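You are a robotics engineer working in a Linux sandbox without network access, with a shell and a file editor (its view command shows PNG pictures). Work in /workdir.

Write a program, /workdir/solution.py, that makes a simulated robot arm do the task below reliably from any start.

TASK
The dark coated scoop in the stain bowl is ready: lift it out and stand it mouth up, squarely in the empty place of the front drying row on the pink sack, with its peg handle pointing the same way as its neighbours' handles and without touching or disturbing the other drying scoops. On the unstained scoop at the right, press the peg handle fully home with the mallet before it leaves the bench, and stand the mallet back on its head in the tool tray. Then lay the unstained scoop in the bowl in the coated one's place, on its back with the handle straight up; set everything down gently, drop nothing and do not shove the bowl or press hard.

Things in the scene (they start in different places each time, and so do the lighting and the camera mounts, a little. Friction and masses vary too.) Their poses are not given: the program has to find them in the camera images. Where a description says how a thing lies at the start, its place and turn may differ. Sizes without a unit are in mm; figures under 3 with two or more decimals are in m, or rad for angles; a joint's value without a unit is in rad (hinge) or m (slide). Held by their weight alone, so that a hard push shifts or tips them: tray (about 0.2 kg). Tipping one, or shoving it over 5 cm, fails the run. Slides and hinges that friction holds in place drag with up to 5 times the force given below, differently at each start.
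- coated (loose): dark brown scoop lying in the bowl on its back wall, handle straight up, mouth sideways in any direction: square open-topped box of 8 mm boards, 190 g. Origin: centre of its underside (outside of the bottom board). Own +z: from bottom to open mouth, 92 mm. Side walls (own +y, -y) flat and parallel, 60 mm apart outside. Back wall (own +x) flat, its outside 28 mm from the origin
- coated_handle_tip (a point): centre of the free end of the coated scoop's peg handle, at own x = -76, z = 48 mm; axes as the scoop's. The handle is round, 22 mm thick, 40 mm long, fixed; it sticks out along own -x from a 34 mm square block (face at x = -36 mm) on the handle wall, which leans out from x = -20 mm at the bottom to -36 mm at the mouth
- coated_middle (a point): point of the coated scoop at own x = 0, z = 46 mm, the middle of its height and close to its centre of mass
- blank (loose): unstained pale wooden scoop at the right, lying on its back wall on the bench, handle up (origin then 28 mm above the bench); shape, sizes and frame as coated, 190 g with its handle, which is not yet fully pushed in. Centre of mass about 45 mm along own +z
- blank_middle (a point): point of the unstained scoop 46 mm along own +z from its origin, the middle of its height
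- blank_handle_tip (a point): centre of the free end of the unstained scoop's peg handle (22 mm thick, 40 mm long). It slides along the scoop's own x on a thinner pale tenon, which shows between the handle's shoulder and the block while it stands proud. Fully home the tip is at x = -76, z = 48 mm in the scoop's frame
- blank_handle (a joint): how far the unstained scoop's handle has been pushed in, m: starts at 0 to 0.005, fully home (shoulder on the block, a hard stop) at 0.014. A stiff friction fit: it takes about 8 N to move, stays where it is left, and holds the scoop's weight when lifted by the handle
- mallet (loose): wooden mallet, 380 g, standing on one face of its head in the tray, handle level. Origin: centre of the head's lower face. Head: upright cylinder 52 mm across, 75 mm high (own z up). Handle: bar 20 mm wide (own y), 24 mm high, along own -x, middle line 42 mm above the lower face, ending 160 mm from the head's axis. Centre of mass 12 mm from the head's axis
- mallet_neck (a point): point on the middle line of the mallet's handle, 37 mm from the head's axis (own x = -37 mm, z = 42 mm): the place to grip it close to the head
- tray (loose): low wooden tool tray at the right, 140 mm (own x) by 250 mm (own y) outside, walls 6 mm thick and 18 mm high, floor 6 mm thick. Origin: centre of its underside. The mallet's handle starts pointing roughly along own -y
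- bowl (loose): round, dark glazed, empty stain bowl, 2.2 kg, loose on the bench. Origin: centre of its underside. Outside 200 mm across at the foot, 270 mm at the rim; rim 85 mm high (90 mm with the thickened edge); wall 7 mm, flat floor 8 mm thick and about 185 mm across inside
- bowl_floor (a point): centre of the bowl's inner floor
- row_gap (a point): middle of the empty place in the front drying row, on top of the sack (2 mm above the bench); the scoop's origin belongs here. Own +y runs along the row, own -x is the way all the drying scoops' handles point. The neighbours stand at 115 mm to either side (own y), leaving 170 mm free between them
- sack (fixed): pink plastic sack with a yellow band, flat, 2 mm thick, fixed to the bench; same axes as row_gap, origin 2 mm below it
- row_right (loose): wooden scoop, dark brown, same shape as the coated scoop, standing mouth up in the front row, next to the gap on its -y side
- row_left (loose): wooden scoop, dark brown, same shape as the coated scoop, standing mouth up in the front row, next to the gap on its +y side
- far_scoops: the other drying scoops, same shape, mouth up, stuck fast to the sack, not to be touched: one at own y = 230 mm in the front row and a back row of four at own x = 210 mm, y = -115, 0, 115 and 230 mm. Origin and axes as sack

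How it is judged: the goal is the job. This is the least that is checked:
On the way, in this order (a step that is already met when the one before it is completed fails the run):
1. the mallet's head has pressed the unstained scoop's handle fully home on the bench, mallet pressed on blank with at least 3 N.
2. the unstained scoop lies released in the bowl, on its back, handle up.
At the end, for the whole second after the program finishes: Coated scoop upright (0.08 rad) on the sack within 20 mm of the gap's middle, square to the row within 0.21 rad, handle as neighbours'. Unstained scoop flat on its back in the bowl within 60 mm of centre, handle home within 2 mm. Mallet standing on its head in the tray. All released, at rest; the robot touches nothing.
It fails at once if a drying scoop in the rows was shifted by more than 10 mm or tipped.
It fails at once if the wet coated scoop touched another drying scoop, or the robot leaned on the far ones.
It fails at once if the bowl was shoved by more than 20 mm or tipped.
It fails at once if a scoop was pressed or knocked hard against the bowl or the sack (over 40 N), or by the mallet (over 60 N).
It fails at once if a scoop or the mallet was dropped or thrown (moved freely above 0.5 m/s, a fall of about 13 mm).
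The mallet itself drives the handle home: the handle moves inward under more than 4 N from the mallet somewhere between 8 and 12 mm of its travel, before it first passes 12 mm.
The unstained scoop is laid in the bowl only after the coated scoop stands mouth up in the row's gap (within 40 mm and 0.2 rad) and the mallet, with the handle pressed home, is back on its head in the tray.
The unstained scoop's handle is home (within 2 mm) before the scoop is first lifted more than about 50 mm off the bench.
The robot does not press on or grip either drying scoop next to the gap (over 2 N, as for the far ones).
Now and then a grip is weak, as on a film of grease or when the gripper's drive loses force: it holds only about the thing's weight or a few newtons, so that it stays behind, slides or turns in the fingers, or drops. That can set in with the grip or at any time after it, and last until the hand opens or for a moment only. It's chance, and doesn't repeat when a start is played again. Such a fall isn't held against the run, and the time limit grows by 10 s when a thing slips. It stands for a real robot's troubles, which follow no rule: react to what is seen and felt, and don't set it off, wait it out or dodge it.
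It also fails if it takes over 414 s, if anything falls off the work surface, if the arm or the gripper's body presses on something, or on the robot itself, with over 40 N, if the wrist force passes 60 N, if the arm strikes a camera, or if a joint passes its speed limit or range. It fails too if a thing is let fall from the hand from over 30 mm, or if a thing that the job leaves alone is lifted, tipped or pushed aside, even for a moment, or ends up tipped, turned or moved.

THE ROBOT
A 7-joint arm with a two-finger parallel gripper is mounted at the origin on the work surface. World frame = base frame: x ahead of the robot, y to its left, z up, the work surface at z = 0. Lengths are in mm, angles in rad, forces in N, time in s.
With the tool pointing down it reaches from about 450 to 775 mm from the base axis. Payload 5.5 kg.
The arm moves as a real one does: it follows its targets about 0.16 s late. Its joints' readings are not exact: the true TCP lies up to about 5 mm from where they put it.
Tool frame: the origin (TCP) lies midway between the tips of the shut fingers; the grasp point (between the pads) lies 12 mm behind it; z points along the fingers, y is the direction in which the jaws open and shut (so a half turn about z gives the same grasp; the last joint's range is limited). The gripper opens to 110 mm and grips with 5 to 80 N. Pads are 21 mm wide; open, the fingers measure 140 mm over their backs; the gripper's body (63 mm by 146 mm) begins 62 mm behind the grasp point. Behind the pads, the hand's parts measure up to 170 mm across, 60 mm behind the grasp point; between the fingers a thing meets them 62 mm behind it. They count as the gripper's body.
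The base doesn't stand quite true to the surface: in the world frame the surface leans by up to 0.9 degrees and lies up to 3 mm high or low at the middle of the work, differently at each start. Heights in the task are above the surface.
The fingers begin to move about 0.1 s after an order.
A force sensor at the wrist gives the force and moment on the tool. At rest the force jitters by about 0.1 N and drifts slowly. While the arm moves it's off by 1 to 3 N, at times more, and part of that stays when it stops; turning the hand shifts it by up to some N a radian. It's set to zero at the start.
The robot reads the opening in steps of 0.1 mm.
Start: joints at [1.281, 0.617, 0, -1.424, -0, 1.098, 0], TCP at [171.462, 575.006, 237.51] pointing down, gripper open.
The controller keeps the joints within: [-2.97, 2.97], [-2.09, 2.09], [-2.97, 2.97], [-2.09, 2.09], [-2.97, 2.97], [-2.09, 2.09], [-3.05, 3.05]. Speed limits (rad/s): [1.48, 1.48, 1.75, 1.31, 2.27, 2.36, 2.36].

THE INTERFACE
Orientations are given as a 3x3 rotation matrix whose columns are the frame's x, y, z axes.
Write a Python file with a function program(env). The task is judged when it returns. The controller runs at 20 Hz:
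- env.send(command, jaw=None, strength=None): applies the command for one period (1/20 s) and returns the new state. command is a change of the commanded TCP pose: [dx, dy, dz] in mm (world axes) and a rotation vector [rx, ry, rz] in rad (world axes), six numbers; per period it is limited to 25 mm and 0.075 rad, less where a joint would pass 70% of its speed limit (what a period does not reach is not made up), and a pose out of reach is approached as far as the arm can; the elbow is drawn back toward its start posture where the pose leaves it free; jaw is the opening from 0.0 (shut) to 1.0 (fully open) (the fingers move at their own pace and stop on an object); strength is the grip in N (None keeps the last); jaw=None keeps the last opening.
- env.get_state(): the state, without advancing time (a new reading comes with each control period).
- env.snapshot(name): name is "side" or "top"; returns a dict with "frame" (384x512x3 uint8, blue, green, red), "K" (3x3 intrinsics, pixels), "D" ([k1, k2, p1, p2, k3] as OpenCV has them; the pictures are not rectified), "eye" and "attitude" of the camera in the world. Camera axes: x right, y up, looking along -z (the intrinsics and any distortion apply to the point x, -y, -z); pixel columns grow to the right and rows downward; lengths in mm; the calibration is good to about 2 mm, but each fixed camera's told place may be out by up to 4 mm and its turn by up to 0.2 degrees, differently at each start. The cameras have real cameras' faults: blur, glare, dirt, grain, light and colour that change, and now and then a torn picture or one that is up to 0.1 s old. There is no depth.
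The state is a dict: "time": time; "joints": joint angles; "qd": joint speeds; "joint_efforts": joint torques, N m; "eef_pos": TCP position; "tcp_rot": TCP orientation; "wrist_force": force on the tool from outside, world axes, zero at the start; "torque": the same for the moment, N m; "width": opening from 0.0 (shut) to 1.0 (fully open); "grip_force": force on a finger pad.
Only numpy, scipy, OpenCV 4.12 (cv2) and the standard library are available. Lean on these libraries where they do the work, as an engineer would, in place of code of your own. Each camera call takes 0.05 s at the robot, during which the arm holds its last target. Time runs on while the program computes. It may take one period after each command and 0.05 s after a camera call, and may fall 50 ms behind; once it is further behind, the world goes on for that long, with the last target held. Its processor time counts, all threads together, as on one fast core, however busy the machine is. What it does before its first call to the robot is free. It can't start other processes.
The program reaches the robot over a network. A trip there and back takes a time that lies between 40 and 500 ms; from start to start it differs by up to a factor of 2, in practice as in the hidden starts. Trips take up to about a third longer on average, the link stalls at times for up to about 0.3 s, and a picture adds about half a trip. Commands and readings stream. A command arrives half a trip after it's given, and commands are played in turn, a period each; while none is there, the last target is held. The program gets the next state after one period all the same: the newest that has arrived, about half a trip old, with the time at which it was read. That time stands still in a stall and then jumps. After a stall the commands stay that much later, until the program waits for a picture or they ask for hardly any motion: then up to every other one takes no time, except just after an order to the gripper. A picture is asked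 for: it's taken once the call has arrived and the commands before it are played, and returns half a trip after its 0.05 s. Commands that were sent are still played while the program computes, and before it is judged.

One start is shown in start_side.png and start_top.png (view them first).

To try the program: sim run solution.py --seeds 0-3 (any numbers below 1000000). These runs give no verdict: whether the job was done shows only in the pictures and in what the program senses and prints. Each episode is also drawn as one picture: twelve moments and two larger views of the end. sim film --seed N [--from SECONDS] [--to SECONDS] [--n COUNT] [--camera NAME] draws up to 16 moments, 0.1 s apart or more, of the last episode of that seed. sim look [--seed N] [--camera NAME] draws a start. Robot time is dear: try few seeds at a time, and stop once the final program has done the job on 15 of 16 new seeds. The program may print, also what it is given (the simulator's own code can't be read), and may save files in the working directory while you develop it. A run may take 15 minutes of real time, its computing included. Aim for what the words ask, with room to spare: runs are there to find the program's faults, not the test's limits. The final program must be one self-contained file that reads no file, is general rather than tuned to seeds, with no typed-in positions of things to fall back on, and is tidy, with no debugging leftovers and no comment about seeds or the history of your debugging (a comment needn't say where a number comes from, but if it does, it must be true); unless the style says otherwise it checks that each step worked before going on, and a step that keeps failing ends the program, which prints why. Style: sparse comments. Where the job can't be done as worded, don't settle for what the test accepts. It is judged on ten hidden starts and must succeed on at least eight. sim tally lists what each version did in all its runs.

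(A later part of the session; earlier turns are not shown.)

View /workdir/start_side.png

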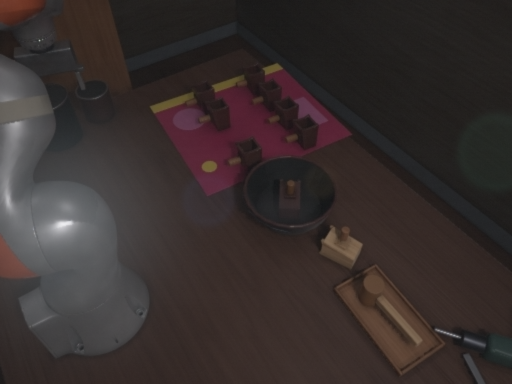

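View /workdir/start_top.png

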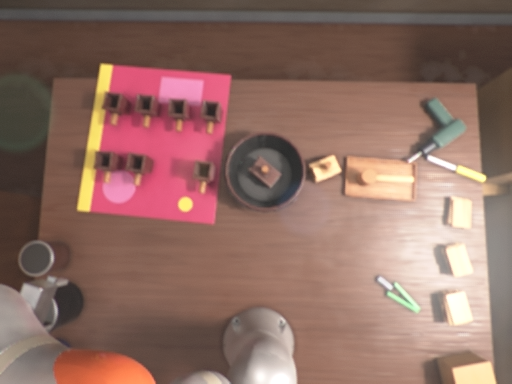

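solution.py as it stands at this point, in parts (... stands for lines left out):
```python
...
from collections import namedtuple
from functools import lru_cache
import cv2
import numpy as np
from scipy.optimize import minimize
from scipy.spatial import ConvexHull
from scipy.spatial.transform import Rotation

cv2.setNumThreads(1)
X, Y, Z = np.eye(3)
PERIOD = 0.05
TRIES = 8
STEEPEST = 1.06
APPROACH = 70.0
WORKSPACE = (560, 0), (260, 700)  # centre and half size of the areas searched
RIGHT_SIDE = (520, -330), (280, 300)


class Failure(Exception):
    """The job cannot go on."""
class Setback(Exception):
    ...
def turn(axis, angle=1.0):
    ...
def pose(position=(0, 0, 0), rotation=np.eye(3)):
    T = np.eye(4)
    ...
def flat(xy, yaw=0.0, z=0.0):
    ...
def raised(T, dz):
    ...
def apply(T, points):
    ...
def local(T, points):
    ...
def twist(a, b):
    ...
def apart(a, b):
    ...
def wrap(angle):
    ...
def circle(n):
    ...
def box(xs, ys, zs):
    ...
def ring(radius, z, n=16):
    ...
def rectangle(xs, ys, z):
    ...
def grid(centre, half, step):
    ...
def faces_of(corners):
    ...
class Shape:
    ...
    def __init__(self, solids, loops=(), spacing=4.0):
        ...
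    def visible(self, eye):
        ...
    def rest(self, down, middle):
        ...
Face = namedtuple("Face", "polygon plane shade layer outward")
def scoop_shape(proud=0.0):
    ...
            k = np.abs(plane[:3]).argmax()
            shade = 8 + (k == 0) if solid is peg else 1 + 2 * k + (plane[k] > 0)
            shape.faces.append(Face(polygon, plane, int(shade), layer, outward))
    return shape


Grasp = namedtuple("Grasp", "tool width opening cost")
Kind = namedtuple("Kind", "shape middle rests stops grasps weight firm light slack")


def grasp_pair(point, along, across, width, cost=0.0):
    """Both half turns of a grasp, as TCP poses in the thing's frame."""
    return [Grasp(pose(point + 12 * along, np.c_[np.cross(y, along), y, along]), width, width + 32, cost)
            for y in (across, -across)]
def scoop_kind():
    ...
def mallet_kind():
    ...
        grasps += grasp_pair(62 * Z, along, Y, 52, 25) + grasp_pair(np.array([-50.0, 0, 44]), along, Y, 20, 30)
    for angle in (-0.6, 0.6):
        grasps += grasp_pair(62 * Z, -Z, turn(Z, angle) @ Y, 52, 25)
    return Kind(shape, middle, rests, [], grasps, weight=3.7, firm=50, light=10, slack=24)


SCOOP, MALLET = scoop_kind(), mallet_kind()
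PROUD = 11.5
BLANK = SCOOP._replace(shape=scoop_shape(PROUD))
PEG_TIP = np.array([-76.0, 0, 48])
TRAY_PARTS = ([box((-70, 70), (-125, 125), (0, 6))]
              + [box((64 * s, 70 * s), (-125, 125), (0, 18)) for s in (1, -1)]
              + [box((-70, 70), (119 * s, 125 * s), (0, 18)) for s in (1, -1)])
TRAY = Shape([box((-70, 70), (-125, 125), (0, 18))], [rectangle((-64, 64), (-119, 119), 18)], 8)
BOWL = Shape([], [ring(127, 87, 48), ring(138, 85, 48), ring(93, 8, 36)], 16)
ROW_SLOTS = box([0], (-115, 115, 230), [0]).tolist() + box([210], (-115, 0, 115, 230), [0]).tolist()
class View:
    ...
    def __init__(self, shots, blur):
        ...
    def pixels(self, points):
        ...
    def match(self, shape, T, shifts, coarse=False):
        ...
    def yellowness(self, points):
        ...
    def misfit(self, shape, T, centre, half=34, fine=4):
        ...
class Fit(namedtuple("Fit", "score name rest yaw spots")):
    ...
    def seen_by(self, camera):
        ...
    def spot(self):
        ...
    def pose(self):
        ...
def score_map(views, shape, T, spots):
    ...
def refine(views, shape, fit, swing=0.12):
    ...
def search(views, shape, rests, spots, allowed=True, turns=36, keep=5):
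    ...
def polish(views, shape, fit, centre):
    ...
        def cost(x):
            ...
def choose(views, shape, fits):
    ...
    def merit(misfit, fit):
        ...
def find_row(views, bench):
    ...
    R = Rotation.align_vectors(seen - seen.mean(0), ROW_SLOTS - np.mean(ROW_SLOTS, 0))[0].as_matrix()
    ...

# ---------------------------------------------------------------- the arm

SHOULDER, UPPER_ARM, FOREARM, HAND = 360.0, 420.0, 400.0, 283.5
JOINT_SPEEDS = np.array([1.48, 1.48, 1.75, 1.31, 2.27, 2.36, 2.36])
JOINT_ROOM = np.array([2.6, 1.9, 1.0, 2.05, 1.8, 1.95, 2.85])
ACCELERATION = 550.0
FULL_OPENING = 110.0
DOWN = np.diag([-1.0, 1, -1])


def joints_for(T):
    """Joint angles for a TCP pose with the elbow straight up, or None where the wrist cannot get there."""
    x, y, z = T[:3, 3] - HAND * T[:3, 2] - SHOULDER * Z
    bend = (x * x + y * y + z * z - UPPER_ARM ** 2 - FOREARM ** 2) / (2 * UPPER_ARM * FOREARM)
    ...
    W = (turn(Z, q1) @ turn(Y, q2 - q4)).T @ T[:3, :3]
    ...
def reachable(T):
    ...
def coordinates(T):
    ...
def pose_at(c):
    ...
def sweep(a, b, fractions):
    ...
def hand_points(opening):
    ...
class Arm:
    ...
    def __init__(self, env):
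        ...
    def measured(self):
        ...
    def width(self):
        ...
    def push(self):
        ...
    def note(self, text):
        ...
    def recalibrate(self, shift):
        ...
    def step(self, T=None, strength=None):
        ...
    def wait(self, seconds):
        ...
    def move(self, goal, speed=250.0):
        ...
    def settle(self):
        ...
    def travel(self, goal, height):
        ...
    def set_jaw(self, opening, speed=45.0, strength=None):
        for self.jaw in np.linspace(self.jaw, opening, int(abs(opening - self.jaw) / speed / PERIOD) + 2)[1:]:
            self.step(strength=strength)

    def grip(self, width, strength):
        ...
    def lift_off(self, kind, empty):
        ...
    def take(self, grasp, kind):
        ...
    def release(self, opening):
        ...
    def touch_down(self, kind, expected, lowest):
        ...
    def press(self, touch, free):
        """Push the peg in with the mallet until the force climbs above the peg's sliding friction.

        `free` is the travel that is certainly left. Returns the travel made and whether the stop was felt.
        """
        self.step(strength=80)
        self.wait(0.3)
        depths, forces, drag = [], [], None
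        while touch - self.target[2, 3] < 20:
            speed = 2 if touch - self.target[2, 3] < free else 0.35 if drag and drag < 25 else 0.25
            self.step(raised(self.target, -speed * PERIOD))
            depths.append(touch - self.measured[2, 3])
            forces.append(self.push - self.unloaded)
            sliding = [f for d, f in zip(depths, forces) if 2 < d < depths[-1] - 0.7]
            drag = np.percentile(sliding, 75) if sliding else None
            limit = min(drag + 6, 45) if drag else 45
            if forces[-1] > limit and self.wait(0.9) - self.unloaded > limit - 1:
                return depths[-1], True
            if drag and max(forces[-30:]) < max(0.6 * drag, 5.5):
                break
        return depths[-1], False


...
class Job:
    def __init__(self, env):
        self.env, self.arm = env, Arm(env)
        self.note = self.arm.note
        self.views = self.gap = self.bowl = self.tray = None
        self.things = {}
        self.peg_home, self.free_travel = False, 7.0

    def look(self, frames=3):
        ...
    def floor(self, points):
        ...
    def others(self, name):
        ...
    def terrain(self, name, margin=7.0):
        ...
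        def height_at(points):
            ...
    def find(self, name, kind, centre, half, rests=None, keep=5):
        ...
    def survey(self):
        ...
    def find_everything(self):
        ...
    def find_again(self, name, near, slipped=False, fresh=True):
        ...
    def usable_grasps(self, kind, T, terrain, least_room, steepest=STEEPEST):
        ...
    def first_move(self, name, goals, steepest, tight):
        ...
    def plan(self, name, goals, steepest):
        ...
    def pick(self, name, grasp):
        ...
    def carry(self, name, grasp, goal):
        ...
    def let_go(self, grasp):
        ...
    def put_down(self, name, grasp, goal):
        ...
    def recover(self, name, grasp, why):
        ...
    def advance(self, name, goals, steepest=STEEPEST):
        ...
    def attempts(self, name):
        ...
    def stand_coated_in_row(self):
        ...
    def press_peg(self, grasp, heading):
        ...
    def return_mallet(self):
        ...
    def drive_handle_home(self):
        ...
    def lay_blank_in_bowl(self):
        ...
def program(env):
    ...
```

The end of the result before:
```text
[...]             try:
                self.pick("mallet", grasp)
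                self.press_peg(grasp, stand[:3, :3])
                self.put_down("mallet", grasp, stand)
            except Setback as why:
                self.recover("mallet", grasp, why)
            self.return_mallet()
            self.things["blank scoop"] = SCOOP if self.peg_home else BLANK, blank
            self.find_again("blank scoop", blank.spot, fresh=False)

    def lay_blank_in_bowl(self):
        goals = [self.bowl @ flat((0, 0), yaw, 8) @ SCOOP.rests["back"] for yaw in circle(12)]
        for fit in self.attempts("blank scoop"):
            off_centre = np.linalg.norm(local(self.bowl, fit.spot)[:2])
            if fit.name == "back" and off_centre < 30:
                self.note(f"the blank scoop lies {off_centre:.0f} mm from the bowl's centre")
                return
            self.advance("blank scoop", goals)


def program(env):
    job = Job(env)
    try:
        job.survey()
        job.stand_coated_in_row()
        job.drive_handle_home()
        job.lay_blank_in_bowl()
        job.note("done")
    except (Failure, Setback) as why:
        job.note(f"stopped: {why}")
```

```bash
cd /workdir; python3 - <<'E'
s=open('solution.py').read()
def rep(a,b):
    global s
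    assert s.count(a)==1,(s.count(a),a); s=s.replace(a,b)
rep("depths, forces, drag = [], [], None","depths, forces, pads, drag = [], [], [], None")
rep("            sliding = [f for d, f in zip(depths, forces) if 2 < d <","            pads.append(self.state[\"grip_force\"])\n            sliding = [f for d, f in zip(depths, forces) if depths[0] + 1.2 < d <")
rep("if drag and max(forces[-30:]) < max(0.6 * drag, 5.5):","if drag and (max(forces[-30:]) < max(0.6 * drag, 5.5) or max(pads[-30:]) < 0.8 * STRONGEST):")
rep("self.step(strength=80)","self.step(strength=STRONGEST)")
rep("FULL_OPENING = 110.0\n","FULL_OPENING, STRONGEST = 110.0, 80.0\n")
rep('''        for self.jaw in np.linspace(self.jaw, opening, int(abs(opening - self.jaw) / speed / PERIOD) + 2)[1:]:
''','''        for jaw in np.linspace(self.jaw, opening, int(abs(opening - self.jaw) / speed / PERIOD) + 2)[1:]:
            self.jaw = jaw
''')
rep('''Kind = namedtuple(''','''# rests: the ways it can lie; stops: those used to regrasp it in the bowl; firm, light: grip forces to carry it
# and to set it down; slack: how far below its place to feel for the surface.
Kind = namedtuple(''')
rep("STEEPEST = 1.06\n","STEEPEST = 1.06  # the hand's greatest lean\n")
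rep("PROUD = 11.5\n","PROUD = 11.5  # how far the blank's peg stands out at the start, give or take 2.5\n")
rep("self.peg_home, self.free_travel = False, 7.0","self.peg_home = False\n        self.free_travel = 7.0  # safely less than the least travel the peg has")
open('solution.py','w').write(s)
E
cat > ends.py <<'E'
import cv2,numpy as np,sys,glob,os
ims=[]
for k in sys.argv[1:]:
    im=cv2.imread(max(glob.glob(f'pics/film_*_{k}.png'),key=os.path.getmtime))[675:]
    r=np.hstack([im[60:340,60:540],im[40:440,720:1160][::1][:400]][:1]); s=im[30:450,730:1190]
    r=cv2.resize(r,None,fx=1.5,fy=1.5,interpolation=2); ims.append(np.hstack([r,s]))
    cv2.putText(ims[-1],k,(5,25),0,.8,(0,255,255),2)
cv2.imwrite('z.png',np.vstack(ims))
E
sim run solution.py --seeds 100-103; python3 ends.py 100 101 102 103
```

View /workdir/z.png

```text
seed 100: ran (254.07 s, 10.04 s of it while the program computed)
  peaks (forces smoothed over 0.04 s; joint_speed as a share of its limit): {'wrist_N': 23.47, 'joint_speed': 0.47}
  printed:
       8.2 s  coated scoop: back at [667. -68.], turned 0.21, match 0.63
       8.3 s  mallet: head at [ 624. -273.], turned 1.46, match 0.83
       9.5 s  blank scoop: back at [ 499. -265.], turned -1.94, match 0.68
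      49.3 s  coated scoop: back at [654. -87.], turned 1.04, match 0.53
      92.1 s  coated scoop: upright at [673. -38.], turned 1.32, match 0.55
     103.8 s  the hold is weak, gripping anew
     136.7 s  coated scoop: upright at [582. 340.], turned -0.17, match 0.42
     136.7 s  the coated scoop stands 4 mm from the gap's middle
     177.6 s  peg pressed 9.9 mm, up to 23 N: home
     208.2 s  mallet: head at [ 625. -273.], turned 1.45, match 0.77
     209.4 s  blank scoop: back at [ 499. -265.], turned -1.93, match 0.64
     252.5 s  blank scoop: back at [665. -68.], turned -2.09, match 0.63
     252.5 s  the blank scoop lies 2 mm from the bowl's centre
     252.5 s  done
seed 101: ran (207.33 s, 7.26 s of it while the program computed)
  peaks (forces smoothed over 0.04 s; joint_speed as a share of its limit): {'wrist_N': 22.04, 'joint_speed': 0.58}
  printed:
       7.2 s  coated scoop: back at [457. -50.], turned 1.71, match 0.82
       7.4 s  mallet: head at [ 687. -169.], turned 1.88, match 1.00
       8.6 s  blank scoop: back at [ 542. -391.], turned -0.63, match 0.77
      49.4 s  coated scoop: upright at [458. -18.], turned 1.59, match 0.73
      88.8 s  coated scoop: upright at [586. 328.], turned 0.01, match 0.52
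      88.8 s  the coated scoop stands 5 mm from the gap's middle
     131.8 s  peg pressed 10.2 mm, up to 22 N: home
     161.7 s  mallet: head at [ 690. -169.], turned 1.86, match 1.02
     162.5 s  blank scoop: back at [ 543. -389.], turned -0.63, match 0.80
     205.8 s  blank scoop: back at [457. -51.], turned -0.52, match 0.80
     205.8 s  the blank scoop lies 1 mm from the bowl's centre
     205.8 s  done
seed 102: ran (256.72 s, 9.95 s of it while the program computed)
  peaks (forces smoothed over 0.04 s; joint_speed as a share of its limit): {'wrist_N': 22.2, 'joint_speed': 0.5}
  printed:
       7.8 s  coated scoop: back at [505. -63.], turned -2.89, match 0.72
       8.0 s  mallet: head at [ 549. -378.], turned 1.60, match 0.86
       9.6 s  blank scoop: back at [ 398. -305.], turned 0.51, match 0.74
      47.4 s  coated scoop: back at [524. -47.], turned -2.10, match 0.67
      90.4 s  coated scoop: upright at [ 512. -100.], turned -1.57, match 0.67
     130.2 s  coated scoop: upright at [517. 413.], turned -0.07, match 0.52
     130.2 s  the coated scoop stands 5 mm from the gap's middle
     149.5 s  the hold is weak, gripping anew
     181.7 s  peg pressed 10.5 mm, up to 24 N: home
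     212.7 s  mallet: head at [ 551. -378.], turned 1.59, match 0.86
     213.8 s  blank scoop: back at [ 398. -306.], turned 0.51, match 0.75
     255.2 s  blank scoop: back at [507. -64.], turned 0.53, match 0.81
     255.2 s  the blank scoop lies 2 mm from the bowl's centre
     255.2 s  done
seed 103: ran (250.84 s, 10.57 s of it while the program computed)
  peaks (forces smoothed over 0.04 s; joint_speed as a share of its limit): {'wrist_N': 21.95, 'joint_speed': 0.42}
  printed:
       7.9 s  coated scoop: back at [645.   8.], turned 3.08, match 0.60
       8.1 s  mallet: head at [ 508. -365.], turned 1.25, match 0.92
       9.4 s  blank scoop: back at [ 403. -230.], turned -0.02, match 0.74
      46.0 s  coated scoop: back at [662.   2.], turned 2.61, match 0.64
      89.8 s  coated scoop: upright at [652.  49.], turned 1.58, match 0.64
     128.8 s  coated scoop: upright at [481. 327.], turned 0.11, match 0.53
     128.8 s  the coated scoop stands 12 mm from the gap's middle
     178.6 s  peg pressed 13.2 mm, up to 24 N: home
     208.2 s  mallet: head at [ 511. -366.], turned 1.23, match 0.93
     209.1 s  blank scoop: back at [ 403. -230.], turned -0.02, match 0.73
     249.4 s  blank scoop: back at [649.  14.], turned 0.00, match 0.76
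     249.4 s  the blank scoop lies 4 mm from the bowl's centre
     249.4 s  done
seed 100 drawn, picture: /workdir/pics/film_31_100.png
seed 101 drawn, picture: /workdir/pics/film_31_101.png
seed 102 drawn, picture: /workdir/pics/film_31_102.png
seed 103 drawn, picture: /workdir/pics/film_31_103.png
4 run
```

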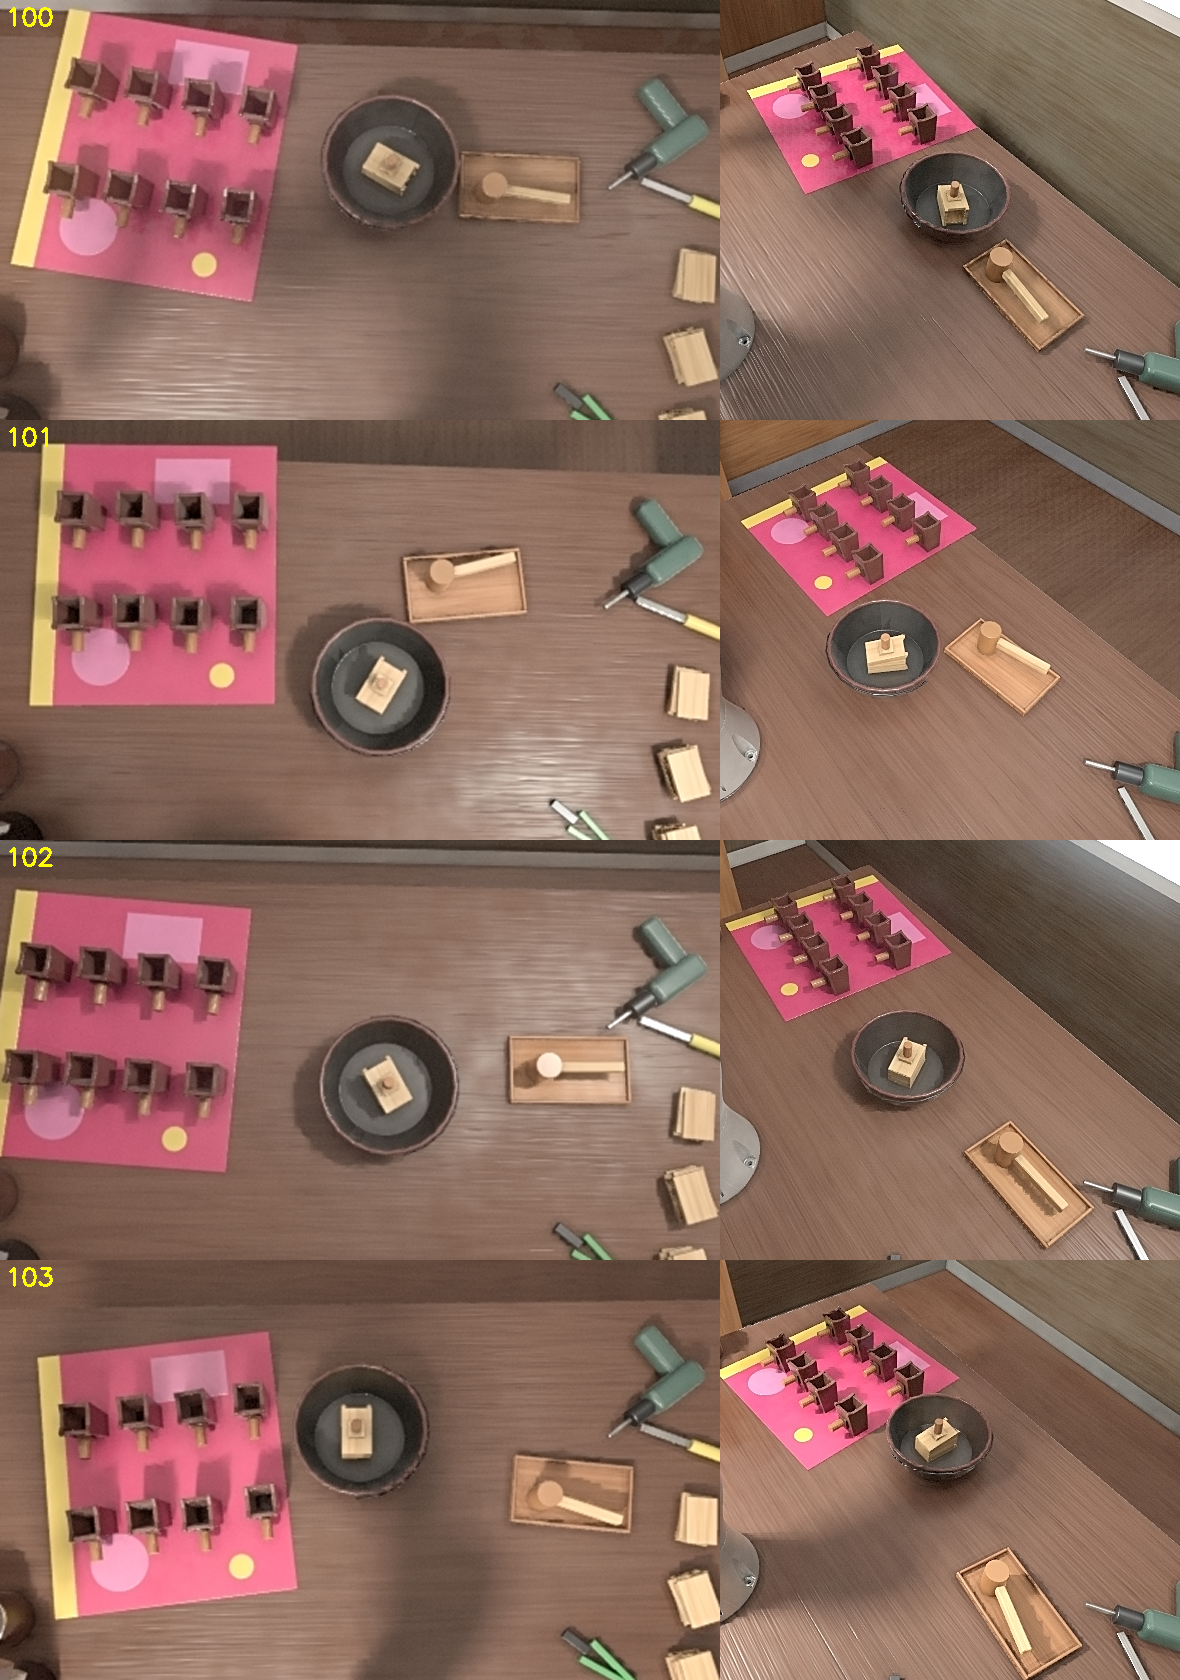

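```bash
cd /workdir; sim run solution.py --seeds 104-107; python3 ends.py 104 105 106 107
```

View /workdir/z.png

```text
seed 104: ran (230.56 s, 10.32 s of it while the program computed)
  peaks (forces smoothed over 0.04 s; joint_speed as a share of its limit): {'wrist_N': 22.83, 'joint_speed': 0.47}
  printed:
       5.8 s  coated scoop: back at [574. -28.], turned -0.67, match 0.77
       6.0 s  mallet: head at [ 573. -315.], turned 1.58, match 0.91
       7.4 s  blank scoop: back at [ 403. -344.], turned -2.00, match 0.67
      41.9 s  coated scoop: back at [561.  -3.], turned -0.78, match 0.76
      81.1 s  coated scoop: upright at [588. -51.], turned -1.31, match 0.66
     119.7 s  coated scoop: upright at [583. 359.], turned -0.13, match 0.52
     119.7 s  the coated scoop stands 3 mm from the gap's middle
     158.8 s  peg pressed 9.5 mm, up to 22 N: home
     187.3 s  mallet: head at [ 573. -315.], turned 1.58, match 0.91
     188.3 s  blank scoop: back at [ 403. -344.], turned -2.00, match 0.68
     229.1 s  blank scoop: back at [577. -20.], turned -2.10, match 0.70
     229.1 s  the blank scoop lies 3 mm from the bowl's centre
     229.1 s  done
seed 105: ran (204.45 s, 8.66 s of it while the program computed)
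  peaks (forces smoothed over 0.04 s; joint_speed as a share of its limit): {'wrist_N': 19.83, 'joint_speed': 0.5}
  printed:
       6.8 s  coated scoop: back at [557. -28.], turned 2.00, match 0.76
       7.1 s  mallet: head at [ 539. -329.], turned 1.60, match 0.96
       8.5 s  blank scoop: back at [ 402. -340.], turned -0.17, match 0.68
      47.4 s  coated scoop: upright at [574.   9.], turned 1.31, match 0.65
      86.2 s  coated scoop: upright at [573. 380.], turned -0.04, match 0.49
      86.2 s  the coated scoop stands 11 mm from the gap's middle
     132.5 s  peg pressed 12.6 mm, up to 23 N: home
     160.1 s  mallet: head at [ 543. -328.], turned 1.57, match 0.95
     161.1 s  blank scoop: back at [ 401. -340.], turned -0.17, match 0.67
     202.9 s  blank scoop: back at [561. -25.], turned 0.01, match 0.70
     202.9 s  the blank scoop lies 2 mm from the bowl's centre
     202.9 s  done
seed 106: ran (254.34 s, 10.58 s of it while the program computed)
  peaks (forces smoothed over 0.04 s; joint_speed as a share of its limit): {'wrist_N': 24.84, 'joint_speed': 0.51}
  printed:
       9.0 s  coated scoop: back at [585.  -7.], turned -1.04, match 0.71
       9.2 s  mallet: head at [ 547. -286.], turned 1.54, match 0.83
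      10.5 s  blank scoop: back at [ 380. -227.], turned -1.92, match 0.78
      48.1 s  coated scoop: back at [577.  16.], turned -1.05, match 0.71
      88.1 s  coated scoop: upright at [599. -39.], turned -1.32, match 0.63
     128.2 s  coated scoop: upright at [596. 313.], turned -0.00, match 0.47
     128.2 s  the coated scoop stands 2 mm from the gap's middle
     179.4 s  peg pressed 13.7 mm, up to 26 N: home
     210.6 s  mallet: head at [ 549. -286.], turned 1.53, match 0.80
     211.7 s  blank scoop: back at [ 380. -228.], turned -1.93, match 0.79
     252.8 s  blank scoop: back at [586.  -2.], turned -2.09, match 0.69
     252.8 s  the blank scoop lies 2 mm from the bowl's centre
     252.8 s  done
seed 107: ran (206.62 s, 10.39 s of it while the program computed)
  peaks (forces smoothed over 0.04 s; joint_speed as a share of its limit): {'wrist_N': 19.1, 'joint_speed': 0.57}
  printed:
       7.8 s  coated scoop: back at [ 568. -128.], turned 1.50, match 0.77
       8.0 s  mallet: head at [ 592. -351.], turned 1.65, match 0.95
      10.1 s  blank scoop: back at [ 442. -359.], turned -2.75, match 0.75
      50.3 s  coated scoop: upright at [578. -94.], turned 1.32, match 0.65
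      61.6 s  the hold is weak, gripping anew
      93.5 s  coated scoop: upright at [568. 331.], turned 0.07, match 0.48
      93.5 s  the coated scoop stands 4 mm from the gap's middle
     134.6 s  peg pressed 10.7 mm, up to 22 N: home
     162.0 s  mallet: head at [ 593. -352.], turned 1.63, match 0.98
     162.8 s  blank scoop: back at [ 442. -360.], turned -2.75, match 0.77
     205.2 s  blank scoop: back at [ 567. -126.], turned -2.63, match 0.67
     205.2 s  the blank scoop lies 3 mm from the bowl's centre
     205.2 s  done
seed 104 drawn, picture: /workdir/pics/film_35_104.png
seed 105 drawn, picture: /workdir/pics/film_35_105.png
seed 106 drawn, picture: /workdir/pics/film_35_106.png
seed 107 drawn, picture: /workdir/pics/film_35_107.png
4 run
```

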